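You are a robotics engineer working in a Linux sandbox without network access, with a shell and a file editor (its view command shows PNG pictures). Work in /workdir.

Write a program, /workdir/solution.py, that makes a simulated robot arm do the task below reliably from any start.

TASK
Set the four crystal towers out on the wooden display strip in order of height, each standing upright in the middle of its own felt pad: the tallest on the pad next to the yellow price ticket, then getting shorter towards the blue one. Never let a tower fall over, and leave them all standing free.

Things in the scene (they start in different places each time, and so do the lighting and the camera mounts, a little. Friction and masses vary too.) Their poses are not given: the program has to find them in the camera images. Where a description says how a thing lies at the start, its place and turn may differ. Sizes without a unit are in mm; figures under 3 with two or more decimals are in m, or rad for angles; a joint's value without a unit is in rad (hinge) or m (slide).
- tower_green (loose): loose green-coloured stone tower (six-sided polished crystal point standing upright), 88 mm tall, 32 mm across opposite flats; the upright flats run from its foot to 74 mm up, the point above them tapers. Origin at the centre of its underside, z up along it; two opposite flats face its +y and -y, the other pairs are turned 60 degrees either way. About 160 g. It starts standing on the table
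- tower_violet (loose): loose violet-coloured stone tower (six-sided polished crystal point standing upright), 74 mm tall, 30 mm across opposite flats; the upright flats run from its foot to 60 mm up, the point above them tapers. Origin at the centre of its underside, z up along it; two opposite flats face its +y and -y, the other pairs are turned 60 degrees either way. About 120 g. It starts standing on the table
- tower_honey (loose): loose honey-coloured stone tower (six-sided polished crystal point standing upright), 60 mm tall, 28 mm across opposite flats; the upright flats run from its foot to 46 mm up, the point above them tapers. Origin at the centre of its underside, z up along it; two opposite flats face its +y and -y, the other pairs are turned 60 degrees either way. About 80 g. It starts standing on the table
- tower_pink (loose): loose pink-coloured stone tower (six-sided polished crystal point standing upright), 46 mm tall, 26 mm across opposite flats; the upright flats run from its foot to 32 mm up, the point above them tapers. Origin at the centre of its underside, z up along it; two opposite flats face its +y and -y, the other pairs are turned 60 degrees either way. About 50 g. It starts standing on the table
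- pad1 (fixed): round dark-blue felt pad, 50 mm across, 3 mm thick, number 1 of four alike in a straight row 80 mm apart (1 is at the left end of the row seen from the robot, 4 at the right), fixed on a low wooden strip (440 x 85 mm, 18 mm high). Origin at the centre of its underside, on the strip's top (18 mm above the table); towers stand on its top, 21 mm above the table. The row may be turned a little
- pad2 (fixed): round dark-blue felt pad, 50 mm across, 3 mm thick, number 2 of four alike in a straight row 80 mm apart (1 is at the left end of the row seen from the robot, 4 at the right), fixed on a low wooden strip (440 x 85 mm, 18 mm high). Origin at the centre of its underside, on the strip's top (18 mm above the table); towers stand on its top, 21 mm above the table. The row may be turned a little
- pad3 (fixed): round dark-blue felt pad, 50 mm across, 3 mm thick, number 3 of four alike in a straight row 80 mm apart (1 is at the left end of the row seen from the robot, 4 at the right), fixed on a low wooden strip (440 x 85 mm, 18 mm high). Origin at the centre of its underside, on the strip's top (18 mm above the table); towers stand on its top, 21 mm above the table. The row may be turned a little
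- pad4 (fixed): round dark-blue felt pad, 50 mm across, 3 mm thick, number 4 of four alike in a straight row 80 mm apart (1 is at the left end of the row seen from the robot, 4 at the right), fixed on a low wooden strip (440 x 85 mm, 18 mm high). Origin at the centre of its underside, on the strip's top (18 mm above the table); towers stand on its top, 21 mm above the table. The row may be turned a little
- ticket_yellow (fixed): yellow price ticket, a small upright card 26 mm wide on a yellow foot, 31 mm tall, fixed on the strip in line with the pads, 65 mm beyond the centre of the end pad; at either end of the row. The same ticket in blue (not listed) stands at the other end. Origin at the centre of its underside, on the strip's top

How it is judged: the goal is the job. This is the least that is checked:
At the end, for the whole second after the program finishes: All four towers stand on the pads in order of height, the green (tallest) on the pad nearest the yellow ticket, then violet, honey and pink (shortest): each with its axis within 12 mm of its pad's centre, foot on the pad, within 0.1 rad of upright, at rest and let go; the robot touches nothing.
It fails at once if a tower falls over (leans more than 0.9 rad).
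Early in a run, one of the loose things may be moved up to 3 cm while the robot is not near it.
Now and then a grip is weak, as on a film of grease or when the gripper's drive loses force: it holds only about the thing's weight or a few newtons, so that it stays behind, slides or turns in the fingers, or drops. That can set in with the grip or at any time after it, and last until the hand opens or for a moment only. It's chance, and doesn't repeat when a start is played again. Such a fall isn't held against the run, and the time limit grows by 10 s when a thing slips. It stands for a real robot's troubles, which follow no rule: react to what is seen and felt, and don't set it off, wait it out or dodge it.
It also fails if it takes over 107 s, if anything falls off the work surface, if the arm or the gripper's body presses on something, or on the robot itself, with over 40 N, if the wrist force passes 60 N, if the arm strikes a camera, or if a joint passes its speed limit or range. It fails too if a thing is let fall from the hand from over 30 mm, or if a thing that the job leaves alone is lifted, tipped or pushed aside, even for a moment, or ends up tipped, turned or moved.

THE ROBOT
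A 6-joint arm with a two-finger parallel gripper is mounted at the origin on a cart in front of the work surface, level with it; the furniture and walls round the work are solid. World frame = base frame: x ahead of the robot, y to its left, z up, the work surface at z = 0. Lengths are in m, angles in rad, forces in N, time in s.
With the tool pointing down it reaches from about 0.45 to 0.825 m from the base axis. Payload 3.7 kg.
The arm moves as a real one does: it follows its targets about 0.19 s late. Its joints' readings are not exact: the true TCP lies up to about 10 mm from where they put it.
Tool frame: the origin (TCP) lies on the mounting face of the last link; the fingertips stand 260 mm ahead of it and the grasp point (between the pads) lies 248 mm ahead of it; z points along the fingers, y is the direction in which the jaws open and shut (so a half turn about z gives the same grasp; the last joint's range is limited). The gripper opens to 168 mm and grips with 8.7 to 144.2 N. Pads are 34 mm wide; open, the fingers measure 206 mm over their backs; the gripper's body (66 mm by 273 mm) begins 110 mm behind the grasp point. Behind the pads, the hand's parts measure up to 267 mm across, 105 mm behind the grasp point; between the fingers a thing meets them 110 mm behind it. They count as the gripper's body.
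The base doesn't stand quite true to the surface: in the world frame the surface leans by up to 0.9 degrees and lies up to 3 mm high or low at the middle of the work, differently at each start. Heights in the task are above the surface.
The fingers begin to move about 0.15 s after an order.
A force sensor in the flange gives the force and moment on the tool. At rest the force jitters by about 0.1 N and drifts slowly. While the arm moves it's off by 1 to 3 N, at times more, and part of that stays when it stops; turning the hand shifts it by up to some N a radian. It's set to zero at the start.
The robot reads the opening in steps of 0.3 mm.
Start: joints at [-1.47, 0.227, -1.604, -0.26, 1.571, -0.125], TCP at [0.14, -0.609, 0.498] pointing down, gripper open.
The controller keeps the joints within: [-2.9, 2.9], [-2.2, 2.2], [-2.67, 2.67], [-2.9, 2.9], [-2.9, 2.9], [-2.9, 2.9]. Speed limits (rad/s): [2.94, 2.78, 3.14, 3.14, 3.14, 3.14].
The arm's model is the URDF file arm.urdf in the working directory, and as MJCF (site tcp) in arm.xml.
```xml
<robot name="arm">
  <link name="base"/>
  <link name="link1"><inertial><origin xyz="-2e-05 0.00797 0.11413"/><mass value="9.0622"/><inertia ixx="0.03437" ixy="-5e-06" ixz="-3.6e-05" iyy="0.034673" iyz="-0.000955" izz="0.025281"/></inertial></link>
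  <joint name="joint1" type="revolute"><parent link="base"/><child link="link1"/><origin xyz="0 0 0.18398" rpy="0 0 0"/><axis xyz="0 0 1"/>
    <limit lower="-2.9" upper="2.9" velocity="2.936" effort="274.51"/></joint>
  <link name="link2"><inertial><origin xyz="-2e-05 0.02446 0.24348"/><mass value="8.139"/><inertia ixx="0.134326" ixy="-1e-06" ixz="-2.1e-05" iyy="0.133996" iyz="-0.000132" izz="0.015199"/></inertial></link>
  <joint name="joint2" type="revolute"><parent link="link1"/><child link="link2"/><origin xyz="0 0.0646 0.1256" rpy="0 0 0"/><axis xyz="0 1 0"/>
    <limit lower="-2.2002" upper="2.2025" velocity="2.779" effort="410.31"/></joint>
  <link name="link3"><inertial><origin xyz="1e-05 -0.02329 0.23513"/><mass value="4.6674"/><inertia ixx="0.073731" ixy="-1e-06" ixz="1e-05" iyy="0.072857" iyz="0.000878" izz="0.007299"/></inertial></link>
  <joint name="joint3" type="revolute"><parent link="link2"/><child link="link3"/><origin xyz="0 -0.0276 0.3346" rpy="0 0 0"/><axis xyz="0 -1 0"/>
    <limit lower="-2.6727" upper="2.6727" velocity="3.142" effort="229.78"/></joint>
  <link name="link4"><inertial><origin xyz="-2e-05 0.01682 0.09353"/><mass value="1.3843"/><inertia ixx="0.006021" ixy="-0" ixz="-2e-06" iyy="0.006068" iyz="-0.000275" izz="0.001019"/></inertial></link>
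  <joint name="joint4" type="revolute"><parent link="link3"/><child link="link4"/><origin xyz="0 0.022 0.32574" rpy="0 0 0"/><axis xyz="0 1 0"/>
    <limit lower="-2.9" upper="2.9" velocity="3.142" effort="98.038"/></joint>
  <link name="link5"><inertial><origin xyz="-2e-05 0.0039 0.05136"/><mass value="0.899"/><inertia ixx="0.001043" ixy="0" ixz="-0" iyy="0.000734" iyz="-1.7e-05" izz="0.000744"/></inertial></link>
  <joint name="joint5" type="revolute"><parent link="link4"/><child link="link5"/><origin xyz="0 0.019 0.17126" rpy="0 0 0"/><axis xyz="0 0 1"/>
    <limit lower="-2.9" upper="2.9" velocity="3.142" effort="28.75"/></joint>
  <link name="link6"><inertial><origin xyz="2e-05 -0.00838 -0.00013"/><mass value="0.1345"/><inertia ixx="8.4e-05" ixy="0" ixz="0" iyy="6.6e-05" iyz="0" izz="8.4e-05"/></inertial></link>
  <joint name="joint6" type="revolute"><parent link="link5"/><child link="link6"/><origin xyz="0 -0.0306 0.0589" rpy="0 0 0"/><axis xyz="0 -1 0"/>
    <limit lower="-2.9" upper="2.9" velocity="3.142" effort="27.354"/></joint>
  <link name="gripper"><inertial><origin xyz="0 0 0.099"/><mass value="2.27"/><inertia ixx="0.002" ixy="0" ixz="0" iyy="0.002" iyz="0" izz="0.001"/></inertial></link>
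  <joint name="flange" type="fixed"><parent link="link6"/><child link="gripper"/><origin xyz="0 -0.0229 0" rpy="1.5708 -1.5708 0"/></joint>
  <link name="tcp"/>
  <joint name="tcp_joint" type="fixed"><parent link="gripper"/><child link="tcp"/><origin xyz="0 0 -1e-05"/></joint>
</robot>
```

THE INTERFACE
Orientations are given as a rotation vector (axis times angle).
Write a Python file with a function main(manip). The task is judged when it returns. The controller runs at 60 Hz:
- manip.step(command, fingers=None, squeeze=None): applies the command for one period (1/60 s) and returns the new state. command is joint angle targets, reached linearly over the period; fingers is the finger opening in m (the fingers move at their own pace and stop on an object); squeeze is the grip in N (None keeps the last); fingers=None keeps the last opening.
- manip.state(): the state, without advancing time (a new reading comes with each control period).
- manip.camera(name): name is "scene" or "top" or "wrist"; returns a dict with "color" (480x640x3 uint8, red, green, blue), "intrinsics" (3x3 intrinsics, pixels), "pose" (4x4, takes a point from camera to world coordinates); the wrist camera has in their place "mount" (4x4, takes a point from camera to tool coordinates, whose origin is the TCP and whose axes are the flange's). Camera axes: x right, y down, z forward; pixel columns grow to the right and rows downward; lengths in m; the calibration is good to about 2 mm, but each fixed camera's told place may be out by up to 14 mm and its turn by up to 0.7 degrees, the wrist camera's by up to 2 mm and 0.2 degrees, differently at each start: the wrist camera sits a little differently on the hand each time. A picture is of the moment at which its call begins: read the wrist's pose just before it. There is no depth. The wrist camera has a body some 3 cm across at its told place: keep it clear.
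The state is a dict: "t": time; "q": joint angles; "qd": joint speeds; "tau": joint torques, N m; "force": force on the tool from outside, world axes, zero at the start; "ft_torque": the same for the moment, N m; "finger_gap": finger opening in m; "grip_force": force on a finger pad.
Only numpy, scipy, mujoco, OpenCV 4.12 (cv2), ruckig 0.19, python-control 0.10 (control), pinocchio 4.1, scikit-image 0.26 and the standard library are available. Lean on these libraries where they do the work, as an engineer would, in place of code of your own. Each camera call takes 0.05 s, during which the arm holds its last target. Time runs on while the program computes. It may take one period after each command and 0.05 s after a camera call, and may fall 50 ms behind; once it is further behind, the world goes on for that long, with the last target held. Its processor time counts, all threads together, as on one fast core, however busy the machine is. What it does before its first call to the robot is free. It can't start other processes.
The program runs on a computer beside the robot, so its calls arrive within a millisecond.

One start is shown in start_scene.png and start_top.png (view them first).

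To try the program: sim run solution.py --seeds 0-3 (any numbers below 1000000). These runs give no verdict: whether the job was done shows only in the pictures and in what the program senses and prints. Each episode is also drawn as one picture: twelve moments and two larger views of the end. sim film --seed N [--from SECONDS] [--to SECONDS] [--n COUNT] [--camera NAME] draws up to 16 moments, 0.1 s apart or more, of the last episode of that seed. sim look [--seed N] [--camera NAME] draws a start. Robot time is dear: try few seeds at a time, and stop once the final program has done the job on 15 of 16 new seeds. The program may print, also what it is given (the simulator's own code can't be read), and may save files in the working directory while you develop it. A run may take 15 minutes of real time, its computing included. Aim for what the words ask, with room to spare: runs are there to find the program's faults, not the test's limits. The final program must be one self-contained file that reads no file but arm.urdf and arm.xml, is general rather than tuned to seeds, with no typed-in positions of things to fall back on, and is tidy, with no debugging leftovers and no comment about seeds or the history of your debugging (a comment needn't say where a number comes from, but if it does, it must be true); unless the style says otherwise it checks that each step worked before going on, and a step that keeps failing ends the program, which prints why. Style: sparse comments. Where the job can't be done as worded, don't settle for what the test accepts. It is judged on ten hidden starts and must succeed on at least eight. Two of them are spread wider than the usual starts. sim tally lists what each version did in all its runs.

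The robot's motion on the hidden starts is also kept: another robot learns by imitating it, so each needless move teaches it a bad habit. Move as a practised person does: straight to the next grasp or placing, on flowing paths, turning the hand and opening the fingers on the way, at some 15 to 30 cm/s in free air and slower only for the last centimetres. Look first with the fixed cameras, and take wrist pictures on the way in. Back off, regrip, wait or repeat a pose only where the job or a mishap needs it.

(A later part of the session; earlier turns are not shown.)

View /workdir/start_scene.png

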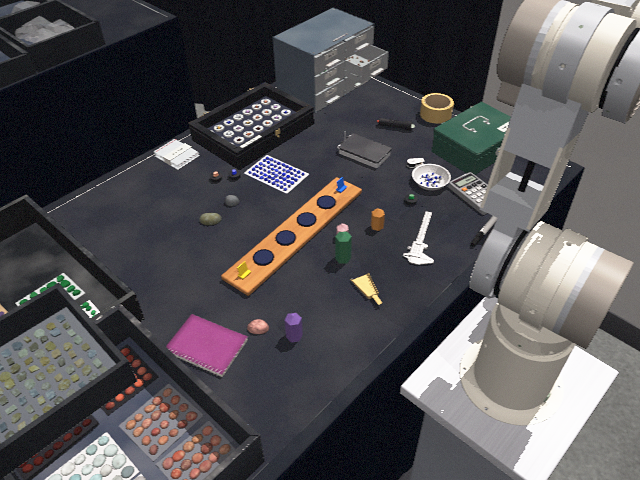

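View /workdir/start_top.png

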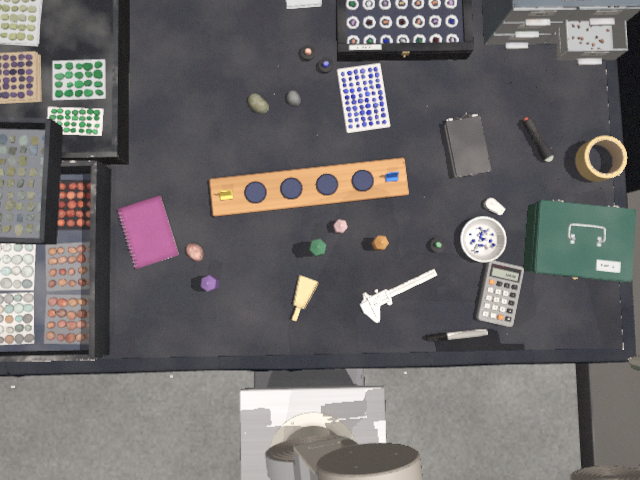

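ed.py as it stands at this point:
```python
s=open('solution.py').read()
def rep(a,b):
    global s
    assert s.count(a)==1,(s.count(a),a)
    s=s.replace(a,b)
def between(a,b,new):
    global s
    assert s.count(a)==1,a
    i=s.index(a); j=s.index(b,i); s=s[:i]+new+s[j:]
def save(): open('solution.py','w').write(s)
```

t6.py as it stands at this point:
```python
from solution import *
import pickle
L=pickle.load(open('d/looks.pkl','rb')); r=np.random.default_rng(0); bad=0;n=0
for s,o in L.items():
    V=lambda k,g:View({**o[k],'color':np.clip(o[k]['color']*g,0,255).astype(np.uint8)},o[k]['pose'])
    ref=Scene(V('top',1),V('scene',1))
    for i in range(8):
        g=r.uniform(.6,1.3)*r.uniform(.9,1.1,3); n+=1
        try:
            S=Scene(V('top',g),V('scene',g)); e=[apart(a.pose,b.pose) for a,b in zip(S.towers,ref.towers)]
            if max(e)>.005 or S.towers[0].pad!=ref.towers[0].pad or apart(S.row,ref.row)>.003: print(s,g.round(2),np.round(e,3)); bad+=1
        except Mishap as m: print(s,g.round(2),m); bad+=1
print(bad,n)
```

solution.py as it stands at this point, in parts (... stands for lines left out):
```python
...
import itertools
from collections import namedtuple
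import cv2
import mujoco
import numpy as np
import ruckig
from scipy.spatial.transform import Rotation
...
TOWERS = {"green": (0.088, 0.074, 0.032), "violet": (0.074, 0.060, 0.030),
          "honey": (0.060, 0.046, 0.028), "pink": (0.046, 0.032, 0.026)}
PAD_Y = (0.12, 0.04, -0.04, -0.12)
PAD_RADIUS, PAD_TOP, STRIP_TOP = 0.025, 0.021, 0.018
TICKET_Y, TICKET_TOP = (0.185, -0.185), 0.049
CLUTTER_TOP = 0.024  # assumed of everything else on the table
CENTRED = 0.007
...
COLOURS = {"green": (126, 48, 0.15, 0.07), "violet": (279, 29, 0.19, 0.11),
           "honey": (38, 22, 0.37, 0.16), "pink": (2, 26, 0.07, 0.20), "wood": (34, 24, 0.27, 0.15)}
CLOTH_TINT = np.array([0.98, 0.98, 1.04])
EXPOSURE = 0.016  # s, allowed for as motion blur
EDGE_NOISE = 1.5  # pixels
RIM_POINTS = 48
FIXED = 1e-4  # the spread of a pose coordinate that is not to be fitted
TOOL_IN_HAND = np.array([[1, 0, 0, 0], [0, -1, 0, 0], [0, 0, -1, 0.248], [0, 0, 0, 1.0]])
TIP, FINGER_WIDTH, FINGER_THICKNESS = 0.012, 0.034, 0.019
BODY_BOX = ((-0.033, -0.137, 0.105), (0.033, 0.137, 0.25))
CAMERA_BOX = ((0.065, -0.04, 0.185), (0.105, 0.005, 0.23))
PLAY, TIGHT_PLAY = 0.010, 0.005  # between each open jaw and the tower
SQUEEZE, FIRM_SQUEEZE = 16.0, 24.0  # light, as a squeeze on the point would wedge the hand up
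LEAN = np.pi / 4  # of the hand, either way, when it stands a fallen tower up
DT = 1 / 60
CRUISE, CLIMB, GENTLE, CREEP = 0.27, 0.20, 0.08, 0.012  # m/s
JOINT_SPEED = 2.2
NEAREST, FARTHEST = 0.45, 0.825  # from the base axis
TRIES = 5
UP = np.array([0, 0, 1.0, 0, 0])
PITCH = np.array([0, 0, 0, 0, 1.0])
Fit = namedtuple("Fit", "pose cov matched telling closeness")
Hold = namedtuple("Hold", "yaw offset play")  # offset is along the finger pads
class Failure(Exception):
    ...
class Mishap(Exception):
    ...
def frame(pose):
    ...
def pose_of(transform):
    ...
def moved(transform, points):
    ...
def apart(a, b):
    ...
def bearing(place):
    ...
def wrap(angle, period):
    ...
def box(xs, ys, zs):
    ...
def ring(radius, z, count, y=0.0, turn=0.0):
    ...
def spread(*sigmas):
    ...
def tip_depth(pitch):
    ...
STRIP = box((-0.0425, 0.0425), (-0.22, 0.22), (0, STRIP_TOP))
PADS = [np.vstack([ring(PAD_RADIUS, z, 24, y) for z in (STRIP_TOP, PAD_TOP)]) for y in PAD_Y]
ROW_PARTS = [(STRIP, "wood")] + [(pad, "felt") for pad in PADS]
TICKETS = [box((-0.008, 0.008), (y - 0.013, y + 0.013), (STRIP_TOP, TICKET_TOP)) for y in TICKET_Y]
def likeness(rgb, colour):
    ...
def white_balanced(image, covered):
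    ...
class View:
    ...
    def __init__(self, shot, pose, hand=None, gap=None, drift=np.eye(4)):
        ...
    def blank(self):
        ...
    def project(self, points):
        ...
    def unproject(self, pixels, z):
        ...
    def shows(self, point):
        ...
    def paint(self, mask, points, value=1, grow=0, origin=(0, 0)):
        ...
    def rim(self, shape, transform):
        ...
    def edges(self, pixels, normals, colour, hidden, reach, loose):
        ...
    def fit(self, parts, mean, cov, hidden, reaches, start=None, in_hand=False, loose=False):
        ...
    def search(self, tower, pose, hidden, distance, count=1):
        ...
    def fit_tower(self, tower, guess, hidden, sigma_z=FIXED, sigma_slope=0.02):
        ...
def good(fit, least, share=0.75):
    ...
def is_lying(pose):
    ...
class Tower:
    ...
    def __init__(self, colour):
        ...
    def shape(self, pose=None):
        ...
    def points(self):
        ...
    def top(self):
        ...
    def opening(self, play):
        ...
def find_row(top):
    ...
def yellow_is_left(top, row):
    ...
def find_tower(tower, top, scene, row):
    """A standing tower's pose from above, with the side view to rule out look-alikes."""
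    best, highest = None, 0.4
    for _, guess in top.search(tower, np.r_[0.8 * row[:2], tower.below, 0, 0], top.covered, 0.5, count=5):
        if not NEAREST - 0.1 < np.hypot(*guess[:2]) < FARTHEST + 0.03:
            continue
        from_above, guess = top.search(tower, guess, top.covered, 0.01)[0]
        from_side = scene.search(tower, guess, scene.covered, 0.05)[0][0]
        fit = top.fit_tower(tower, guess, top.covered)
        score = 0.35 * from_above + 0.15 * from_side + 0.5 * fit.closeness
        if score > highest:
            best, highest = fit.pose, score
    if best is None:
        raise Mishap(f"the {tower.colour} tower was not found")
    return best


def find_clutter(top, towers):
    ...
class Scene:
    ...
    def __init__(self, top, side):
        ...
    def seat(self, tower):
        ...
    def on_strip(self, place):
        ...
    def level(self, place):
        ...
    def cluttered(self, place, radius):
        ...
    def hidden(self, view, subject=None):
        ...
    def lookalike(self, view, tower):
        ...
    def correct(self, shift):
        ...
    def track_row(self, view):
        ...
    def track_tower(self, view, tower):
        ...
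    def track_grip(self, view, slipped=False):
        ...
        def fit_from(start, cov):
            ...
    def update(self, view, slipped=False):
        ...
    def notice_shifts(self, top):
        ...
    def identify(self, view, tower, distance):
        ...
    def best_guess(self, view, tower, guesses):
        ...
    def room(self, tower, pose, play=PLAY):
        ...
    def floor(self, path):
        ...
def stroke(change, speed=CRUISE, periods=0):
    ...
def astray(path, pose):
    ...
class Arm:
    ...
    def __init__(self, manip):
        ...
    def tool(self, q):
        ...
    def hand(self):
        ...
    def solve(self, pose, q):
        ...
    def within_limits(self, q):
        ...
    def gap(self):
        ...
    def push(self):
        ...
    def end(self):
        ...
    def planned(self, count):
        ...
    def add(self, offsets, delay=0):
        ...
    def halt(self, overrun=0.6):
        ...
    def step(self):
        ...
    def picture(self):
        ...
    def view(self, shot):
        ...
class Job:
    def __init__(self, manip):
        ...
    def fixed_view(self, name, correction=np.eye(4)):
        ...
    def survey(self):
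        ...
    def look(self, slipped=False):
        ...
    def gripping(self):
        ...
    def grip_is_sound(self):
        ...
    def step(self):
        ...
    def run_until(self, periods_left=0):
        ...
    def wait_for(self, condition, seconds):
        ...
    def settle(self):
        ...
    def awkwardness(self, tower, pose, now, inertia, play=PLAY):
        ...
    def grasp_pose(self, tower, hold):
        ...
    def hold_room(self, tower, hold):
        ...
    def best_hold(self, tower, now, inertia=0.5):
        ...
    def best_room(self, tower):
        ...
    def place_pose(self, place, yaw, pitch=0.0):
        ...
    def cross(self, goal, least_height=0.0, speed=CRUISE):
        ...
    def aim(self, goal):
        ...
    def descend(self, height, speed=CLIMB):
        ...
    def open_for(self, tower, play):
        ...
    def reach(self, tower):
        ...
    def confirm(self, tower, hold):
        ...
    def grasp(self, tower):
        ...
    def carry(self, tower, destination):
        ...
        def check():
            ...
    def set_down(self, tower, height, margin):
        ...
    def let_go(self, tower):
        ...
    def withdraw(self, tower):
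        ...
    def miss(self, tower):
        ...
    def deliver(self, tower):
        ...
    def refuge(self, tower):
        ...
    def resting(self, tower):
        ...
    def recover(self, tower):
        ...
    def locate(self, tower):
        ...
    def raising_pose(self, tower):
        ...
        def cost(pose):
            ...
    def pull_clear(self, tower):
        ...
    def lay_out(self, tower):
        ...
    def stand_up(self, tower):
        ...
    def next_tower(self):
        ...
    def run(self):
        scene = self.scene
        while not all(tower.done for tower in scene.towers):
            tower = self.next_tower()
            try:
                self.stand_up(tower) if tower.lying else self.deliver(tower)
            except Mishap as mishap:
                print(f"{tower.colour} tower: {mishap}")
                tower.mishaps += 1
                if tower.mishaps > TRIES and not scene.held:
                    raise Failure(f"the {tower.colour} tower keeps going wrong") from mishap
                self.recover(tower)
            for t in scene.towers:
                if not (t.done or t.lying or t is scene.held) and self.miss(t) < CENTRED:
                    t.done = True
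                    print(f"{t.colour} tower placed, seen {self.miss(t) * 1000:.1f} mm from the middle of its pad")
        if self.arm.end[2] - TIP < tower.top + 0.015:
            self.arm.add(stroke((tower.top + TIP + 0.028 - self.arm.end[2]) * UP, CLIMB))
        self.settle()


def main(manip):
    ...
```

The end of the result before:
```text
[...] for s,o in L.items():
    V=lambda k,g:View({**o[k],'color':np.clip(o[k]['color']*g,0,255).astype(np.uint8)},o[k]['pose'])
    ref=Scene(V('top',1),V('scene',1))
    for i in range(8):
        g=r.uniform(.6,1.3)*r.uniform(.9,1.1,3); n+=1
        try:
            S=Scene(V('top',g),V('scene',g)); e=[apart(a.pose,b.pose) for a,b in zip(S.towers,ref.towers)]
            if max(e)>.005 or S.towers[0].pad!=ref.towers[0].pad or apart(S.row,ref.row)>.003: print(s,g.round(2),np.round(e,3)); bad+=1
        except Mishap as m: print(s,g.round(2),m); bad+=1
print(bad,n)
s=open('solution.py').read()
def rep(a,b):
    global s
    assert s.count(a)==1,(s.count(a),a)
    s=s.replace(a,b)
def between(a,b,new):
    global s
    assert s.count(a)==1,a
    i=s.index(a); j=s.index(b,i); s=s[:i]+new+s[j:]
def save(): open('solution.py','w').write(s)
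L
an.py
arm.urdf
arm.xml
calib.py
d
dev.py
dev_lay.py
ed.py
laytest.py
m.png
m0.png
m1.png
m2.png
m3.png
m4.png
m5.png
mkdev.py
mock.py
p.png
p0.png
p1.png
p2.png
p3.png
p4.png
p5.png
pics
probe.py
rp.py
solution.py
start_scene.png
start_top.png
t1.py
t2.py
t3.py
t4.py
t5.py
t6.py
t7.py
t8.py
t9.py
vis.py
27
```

```bash
cd /workdir && sed -n 276,297p solution.py; sed -n 845,915p solution.py; cat mkdev.py
```

```bash
cd /workdir && export OMP_NUM_THREADS=1 OPENBLAS_NUM_THREADS=1 && cat > t10.py <<'E'
from solution import *
import pickle,glob
L=list(pickle.load(open('d/looks.pkl','rb')).items())
for f in sorted(glob.glob('d/r1[5-9]?????.pkl')):
    R=pickle.load(open(f,'rb')); L.append((f[3:10],dict(top=R['pics'][0][2],scene=R['pics'][1][2])))
rng=np.random.default_rng(1); out=[]
for s,o in L:
  ref={}
  for i in range(9):
    g=1. if i==0 else rng.uniform(.6,1.3)*rng.uniform(.9,1.1,3)
    V=lambda k:View({**o[k],'color':np.clip(o[k]['color']*g,0,255).astype(np.uint8)},o[k]['pose'])
    top,scene=V('top'),V('scene')
    try: row=find_row(top)
    except Mishap: print('row',s,g); continue
    for c in TOWERS:
        tower=Tower(c); r=[]
        for _, guess in top.search(tower, np.r_[0.8 * row[:2], tower.below, 0, 0], top.covered, 0.5, count=5):
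            if not NEAREST - 0.1 < np.hypot(*guess[:2]) < FARTHEST + 0.03: continue
            a, guess = top.search(tower, guess, top.covered, 0.01)[0]; b=scene.search(tower, guess, scene.covered, 0.05)[0][0]; f=top.fit_tower(tower, guess, top.covered)
            r.append((a,b,f.matched/48,f.closeness,*f.pose[:2]))
        r=np.array(r).reshape(-1,6)
        if i==0: ref[c]=r[np.argmax(r[:,:4]@[.4,.15,.45,0]),4:]
        out.append((s,i,c,r[:,:4],np.linalg.norm(r[:,4:]-ref[c],axis=1)<.008))
pickle.dump(out,open('d/cands.pkl','wb'))
E
time python t10.py; cat > t11.py <<'E'
import pickle,numpy as np,itertools
out=pickle.load(open('d/cands.pkl','rb'))
print(len(out),'missing',[(s,i,c) for s,i,c,r,t in out if not t.any()])
res=[]
for w in itertools.product(np.arange(0,1.01,.1),repeat=3):
    if sum(w)>1.001: continue
    w=np.r_[w,1-sum(w)]
    m=[];m0=[];tr=[]
    for s,i,c,r,t in out:
        if not t.any(): continue
        sc=r@w; d=sc[t].max()-sc[~t].max(initial=0); m.append(d); tr.append(sc[t].max())
        if i==0:m0.append(d)
    m=np.sort(m); res.append((m[:10].mean(),(m<0).sum(),min(m0),min(tr),w.round(1)))
for r in sorted(res,key=lambda r:-r[0])[:14]: print(r)
E
python t11.py
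```

```text
        like = likeness(cv2.warpAffine(self.image, cut, window, flags=cv2.INTER_NEAREST), tower.colour)
        score = cv2.matchTemplate(like * seen, inner / inner.sum() - outer / outer.sum(), cv2.TM_CCORR)
        peaks = []
        for _ in range(count):
            _, best, _, at = cv2.minMaxLoc(score)
            peaks.append((best, np.r_[self.unproject(centre + at - radius, pose[2])[0], pose[3:]]))
            cv2.circle(score, at, int(size.min() / 2), -1, -1)
        return peaks

    def fit_tower(self, tower, guess, hidden, sigma_z=FIXED, sigma_slope=0.02):
        """Fit a tower that is known only roughly, trying each way it may be turned."""
        reaches = (3, 2, 2, 2) if self.hand is None else (10, 5, 3, 3)
        if is_lying(guess):
            cov, other = spread(0.02, 0.02, sigma_z, 0.3, sigma_slope), guess * (1, 1, 1, 1, -1)
            other[:2] += np.sign(guess[4]) * (tower.above - tower.below) * frame(guess * (1 - PITCH))[:2, 0]
        else:
            cov, other = spread(0.02, 0.02, sigma_z, 3, FIXED), guess + (0, 0, 0, np.pi / 6, 0)
        loose = tower.dropped and self.hand is not None
        fits = [self.fit([(tower.shape(g), tower.colour)], g, cov, hidden, reaches, loose=loose) for g in (guess, other)]
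        return max(fits, key=lambda fit: fit.closeness)


            arm.add(stroke(change, GENTLE))  # the fingers are round it already
            self.run_until(2)
            return
        self.cross(arm.end + change, tower.top + TIP + (0.03 if tower.mishaps else 0.05))
        for periods_left in (100, 68, 36):
            if len(arm.plan) > periods_left + 8:
                self.run_until(periods_left)
                self.look()
                hold = self.best_hold(tower, hold.yaw, inertia=2)
                self.open_for(tower, hold.play)
                self.aim(self.grasp_pose(tower, hold))
        room = self.hold_room(tower, hold)
        easy = room > 0.006 and hold.play == PLAY and not tower.dropped and not tower.lying
        speed = CLIMB if easy else GENTLE if room > 0.002 else GENTLE / 3
        self.descend(self.grasp_pose(tower, hold)[2], speed)
        self.wait_for(lambda: arm.target[2] - TIP < tower.top + 0.14 * speed, 8)
        self.confirm(tower, hold)
        self.push_limit = arm.push + 10
        self.run_until(12)
        self.confirm(tower, hold)
        self.run_until(6)

    def confirm(self, tower, hold):
        """Check, as the hand comes down, that it is heading for the tower, and trim its aim."""
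        arm = self.arm
        if tower not in self.look():
            raise Mishap("it is not seen where it was expected")
        goal, room = self.grasp_pose(tower, hold), self.hold_room(tower, hold)
        if apart(goal, arm.end) > 0.007 or (room < 0.002 and self.best_room(tower) > room + 0.004):
            raise Mishap("it or its neighbour is not where the hand was aimed")
        arm.add(stroke(goal - arm.end, periods=min(len(arm.plan) - 16, 24)))

    def grasp(self, tower):
        arm, scene = self.arm, self.scene
        arm.fingers, arm.squeeze = 0.0, FIRM_SQUEEZE if tower.lying else SQUEEZE
        self.wait_for(lambda: arm.gap < 2 * tower.radius + 0.003, 0.6)
        self.push_limit = np.inf
        self.wait_for(self.grip_is_sound, 0.3)
        if not tower.width - 0.003 < arm.gap < 2 * tower.radius + 0.003:
            raise Mishap(f"the fingers closed to {arm.gap * 1000:.0f} mm")
        hand = arm.hand()
        grip = pose_of(np.linalg.inv(hand) @ frame(tower.pose))
        pitch = grip[4] * np.sign(np.cos(grip[3])) if tower.lying else 0
        scene.held, scene.grip = tower, np.array([grip[0], self.jaw_centre, grip[2], 0, pitch])
        tower.pose = self.origin = pose_of(hand @ frame(scene.grip))
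        self.slips, tower.dropped = 0, False

    def carry(self, tower, destination):
        """Take the held tower to the place that destination() gives, and stand it there."""
        arm, scene = self.arm, self.scene
        start, grip = arm.end, scene.grip
        self.watch_grip = self.grip_is_sound()
        speed = CRUISE if self.watch_grip else 2 * GENTLE
        yaw = start[3]
        if apart(destination(), tower.pose) > 0.01:
            yaws = [y for y in yaw + np.linspace(-1.6, 1.6, 17) if abs(y - bearing(destination())) < 1.9]
            yaw = min(yaws, key=lambda y: self.awkwardness(tower, np.r_[destination(), y, 0], start[3], 0.7))
            self.cross(self.place_pose(destination(), yaw), speed=speed)

        def check():
            self.look()
            if grip[2] - scene.grip[2] > 0.007:
                raise Mishap("it slid in the fingers")
            self.aim(self.place_pose(destination(), yaw))

        if not self.slips:
            self.wait_for(lambda: arm.hand()[2, 3] > start[2] + 0.006, 1)
            check()
            self.jaw_centre = scene.grip[1]
        for periods_left in (64, 32):
            if len(arm.plan) > periods_left + 6:
s=open('solution.py').read().replace('def main(manip):','def real_main(manip):')
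s+='''
import pickle,time
REC={'log':[],'pics':[],'ev':[]}
class Rec:
    def __init__(s,m): s.m=m; s.t=0
    def state(s): return s.m.state()
    def step(s,q,fingers=None,squeeze=None):
        st=s.m.step(q,fingers=fingers,squeeze=squeeze); s.t=st['t']; REC['log'].append((st,np.array(q),fingers)); return st
    def camera(s,n):
        st=s.m.state(); c=s.m.camera(n); REC['pics'].append((n,st,c)); return c
def trace(name):
    f=getattr(Job,name)
    def g(self,*a,**k):
        REC['ev'].append((self.manip.t,name,getattr(a[0],'colour','') if a else ''))
        return f(self,*a,**k)
    setattr(Job,name,g)
for n in ('reach','grasp','carry','set_down','withdraw','recover','locate','stand_up','let_go'): trace(n)
_look=Job.look
def look(self,*a,**k):
    t=time.process_time(); r=_look(self,*a,**k); S=self.scene
    REC['ev'].append((self.manip.t,'look',dict(i=len(REC['pics'])-1,seen=[x.colour for x in r],row=S.row.copy(),hand=pose_of(self.arm.hand()),poses={x.colour:x.pose.copy() for x in S.towers},lying={x.colour:x.lying for x in S.towers},held=S.held and S.held.colour,grip=S.grip.copy() if S.held else None,cpu=time.process_time()-t)))
    return r
Job.look=look
def main(manip):
    for v in REC.values(): v.clear()
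    try: real_main(Rec(manip))
    finally:
        n=f'd/r{int(time.time()*100)%10000000}.pkl' if not getattr(manip,'mock',0) else 'd/mock.pkl'; pickle.dump(REC,open(n,'wb')); print(n)
'''
open('dev.py','w').write(s)
```

```text
1620 missing []
(np.float64(0.09118566361154311), np.int64(1), np.float64(0.13431128201526654), np.float64(0.6247062246273025), array([0. , 0.1, 0.8, 0.1]))
(np.float64(0.09073354070910641), np.int64(1), np.float64(0.1400412235423154), np.float64(0.6492943922946914), array([0. , 0.2, 0.7, 0.1]))
(np.float64(0.09017802476882937), np.int64(1), np.float64(0.15156327486038212), np.float64(0.647563362121582), array([0. , 0.1, 0.9, 0. ]))
(np.float64(0.0891386516888937), np.int64(1), np.float64(0.1333166718482971), np.float64(0.6701267242431641), array([0. , 0.2, 0.8, 0. ]))
(np.float64(0.08541666666666671), np.int64(1), np.float64(0.14583333333333337), np.float64(0.625), array([0., 0., 1., 0.]))
(np.float64(0.08371108611882339), np.int64(1), np.float64(0.12843593694410993), np.float64(0.6436862929617273), array([0.1, 0.1, 0.7, 0.1]))
(np.float64(0.08340536544330626), np.int64(1), np.float64(0.1336199353216886), np.float64(0.6662496550833094), array([0.1, 0.2, 0.6, 0.1]))
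(np.float64(0.08313713504614587), np.int64(0), np.float64(0.11996783653954368), np.float64(0.6738825599620805), array([0. , 0.3, 0.6, 0.1]))
(np.float64(0.08277255982569125), np.int64(1), np.float64(0.1285813404882178), np.float64(0.600068284478695), array([0. , 0. , 0.9, 0.1]))
(np.float64(0.08274378647406898), np.int64(1), np.float64(0.1062250077724457), np.float64(0.6926900863647462), array([0. , 0.3, 0.7, 0. ]))
(np.float64(0.08260503542411349), np.int64(0), np.float64(0.12278923069719994), np.float64(0.6244124492546052), array([0. , 0.2, 0.6, 0.2]))
(np.float64(0.08243388811747239), np.int64(1), np.float64(0.1456879297892254), np.float64(0.656649523973465), array([0.1, 0.1, 0.8, 0. ]))
(np.float64(0.08173191885153461), np.int64(1), np.float64(0.12670952677726743), np.float64(0.679212886095047), array([0.1, 0.2, 0.7, 0. ]))
(np.float64(0.07948326823440936), np.int64(1), np.float64(0.11705928917015107), np.float64(0.5998242815872162), array([0. , 0.1, 0.7, 0.2]))

real	0m57.014s
user	0m56.428s
sys	0m0.292s
```

```bash
cd /workdir && export OMP_NUM_THREADS=1 OPENBLAS_NUM_THREADS=1 && python - <<'E'
from ed import *
rep("best, highest = None, 0.4\n","best, highest = None, 0.5\n")
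rep("score = 0.35 * from_above + 0.15 * from_side + 0.5 * fit.closeness","score = 0.1 * from_above + 0.2 * from_side + 0.6 * fit.matched / RIM_POINTS + 0.1 * fit.closeness")
rep("                self.stand_up(tower) if tower.lying else self.deliver(tower)\n","""                if tower.lying:
                    self.stand_up(tower)
                else:
                    self.deliver(tower)
""")
save()
E
python t6.py; python mkdev.py; nproc; sed -n 1,400p mock.py | tail -60
```

```text
33 [1.27 1.21 1.36] the strip was not found
1 240
1
                    mujoco.mj_contactForce(s.m,s.d,i,f6); F+=sg*k.frame.reshape(3,3).T@f6[:3]; on=s.m.geom(o).name
                    if ids[g]=='a': N+=f6[0]
                    if f6[0]>.3 and (ids[g] in ('body','cam') or on!=near):
                        n=f'{ids[g]} hits {on or "strip"}'
                        if not any(n in z for z in s.notes): s.notes.append(f'{n} @{s.t:.1f}')
        s.F=F; s.tc=s.t if N>0 else getattr(s,'tc',-9); s.N=sq if f<.01 and s.t-s.tc<.04 and (s.N>0 or abs(s.d.actuator_force).mean()>.9*sq and N>.5*sq) else (0 if f<.01 else N); s.peak=max(s.peak,np.linalg.norm(F)); s.t+=1/60
        for c in COL:
            if s.T(c)[2,2]<.3 and c not in s.fell: s.fell[c]=round(s.t,1)
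        if s.t>125: raise RuntimeError('timeout')
        return s.state()
    def render(s,P,K):
        im=np.full((960,1280,3),(62,62,70),np.uint8); W=np.linalg.inv(P); R=S.frame(s.row); H=s.T('h'); g=s.gap()/2
        o=[(9,R,faces(S.STRIP),(225,150,75))]+[(8,R,faces(p),(50,55,100)) for p in S.PADS]
        d=lambda p:np.linalg.norm(p-P[:3,3])
        o+=[(7,R,faces(t),c) for t,c in zip(S.TICKETS,((240,220,60),(50,110,220))[::1 if s.left else -1])]
        o+=[(d(s.T(c)[:3,3]),s.T(c),s.fc3[c],COL[c]) for c in COL]
        for k in (1,-1): o.append((.02,H,faces(S.box((-.017,.017),(k*g,k*(g+.019)),(-.012,.11))),(120,118,105)))
        o.append((.01,H,faces(S.box((-.033,.028),(-.137,.137),(.11,.165))),(150,148,140)))
        for _,T,fs,col in sorted(o,key=lambda z:-z[0]):
            for n,V in fs:
                n=T[:3,:3]@n; V=S.moved(T,V)
                if n@(P[:3,3]-V[0])<=0: continue
                p=S.moved(W,V)@K.T
                if p[:,2].min()<.005: continue
                u=(p[:,:2]/p[:,2:])*2+.5
                cv2.fillConvexPoly(im,cv2.convexHull(np.round(u*16).astype(np.int32)),tuple(float(x) for x in np.array(col)*(.7+.3*max(0,n@[.3,.3,.9]))),shift=4)
        return cv2.GaussianBlur(cv2.resize(im,(640,480),interpolation=cv2.INTER_AREA),(3,3),.6)
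    def camera(s,n):
        if n=='wrist':
            c=CAL['pics'][0]; out=dict(color=s.render(s.hand()@S.TOOL_IN_HAND@s.merr@c['mount'],c['intrinsics']),intrinsics=c['intrinsics'],mount=c['mount'])
        else: c=CAL[n]; out=dict(color=s.render(s.err[n]@c['pose'],c['intrinsics']),intrinsics=c['intrinsics'],pose=c['pose'])
        for _ in range(3): s.step(s.cmd[-1])
        return out
    def verdict(s):
        for _ in range(30): s.step(s.cmd[-1])
        e=[]
        for c,y in zip(COL,S.PAD_Y if s.left else S.PAD_Y[::-1]):
            T=s.T(c); e.append(S.apart(T[:3,3],S.moved(S.frame(s.row),[0,y,0]))*1e3 if T[2,2]>.995 else 999)
        return max(e)<12 and s.N==0,f't={s.t:.1f} miss={np.round(e,1)} peak={s.peak:.0f} fell={s.fell} low4={s.low:.2f} {s.notes}'
def run(a):
    import io,contextlib,traceback,dev
    seed,slip,pair=a; m=Mock(seed,slip,pair=pair); b=io.StringIO()
    with contextlib.redirect_stdout(b):
        try: (dev.main if len(sys.argv)>2 and sys.argv[1]=='one' else dev.real_main)(m) if sys.argv[1]=='one' else S.main(m)
        except Exception: print(traceback.format_exc()[-700:])
    ok,v=m.verdict() if m.t<120 else (False,'timeout')
    return ok,f"{'ok  ' if ok else 'FAIL'} {a} {v} | "+'; '.join(l for l in b.getvalue().splitlines() if 'placed' not in l)
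def case(i):
    r=np.random.default_rng(i+1000); mode=sys.argv[1]
    if mode=='plain': return i,None,False
    if mode=='pair': return i,None,True
    if mode=='drop': return i,(int(r.integers(1,5)),round(r.uniform(.5,1.3),2),99,.5),False
    return i,(int(r.integers(1,5)),round(r.choice([0,r.uniform(0,2.2),r.uniform(0,2.2)]),2).item(),r.choice([.07,.15,99,99]).item(),r.choice([.6,.85,1,1.1,2]).item()),False
if __name__=='__main__':
    if sys.argv[1]=='one': print(run(eval(sys.argv[2]))[1])
    else:
        import multiprocessing as mp
        n=0;R=range(int(sys.argv[2]),int(sys.argv[3]))
        for ok,l in mp.Pool(4).imap(run,[case(i) for i in R]): print(l,flush=True); n+=ok
        print(n,'of',len(R))
```

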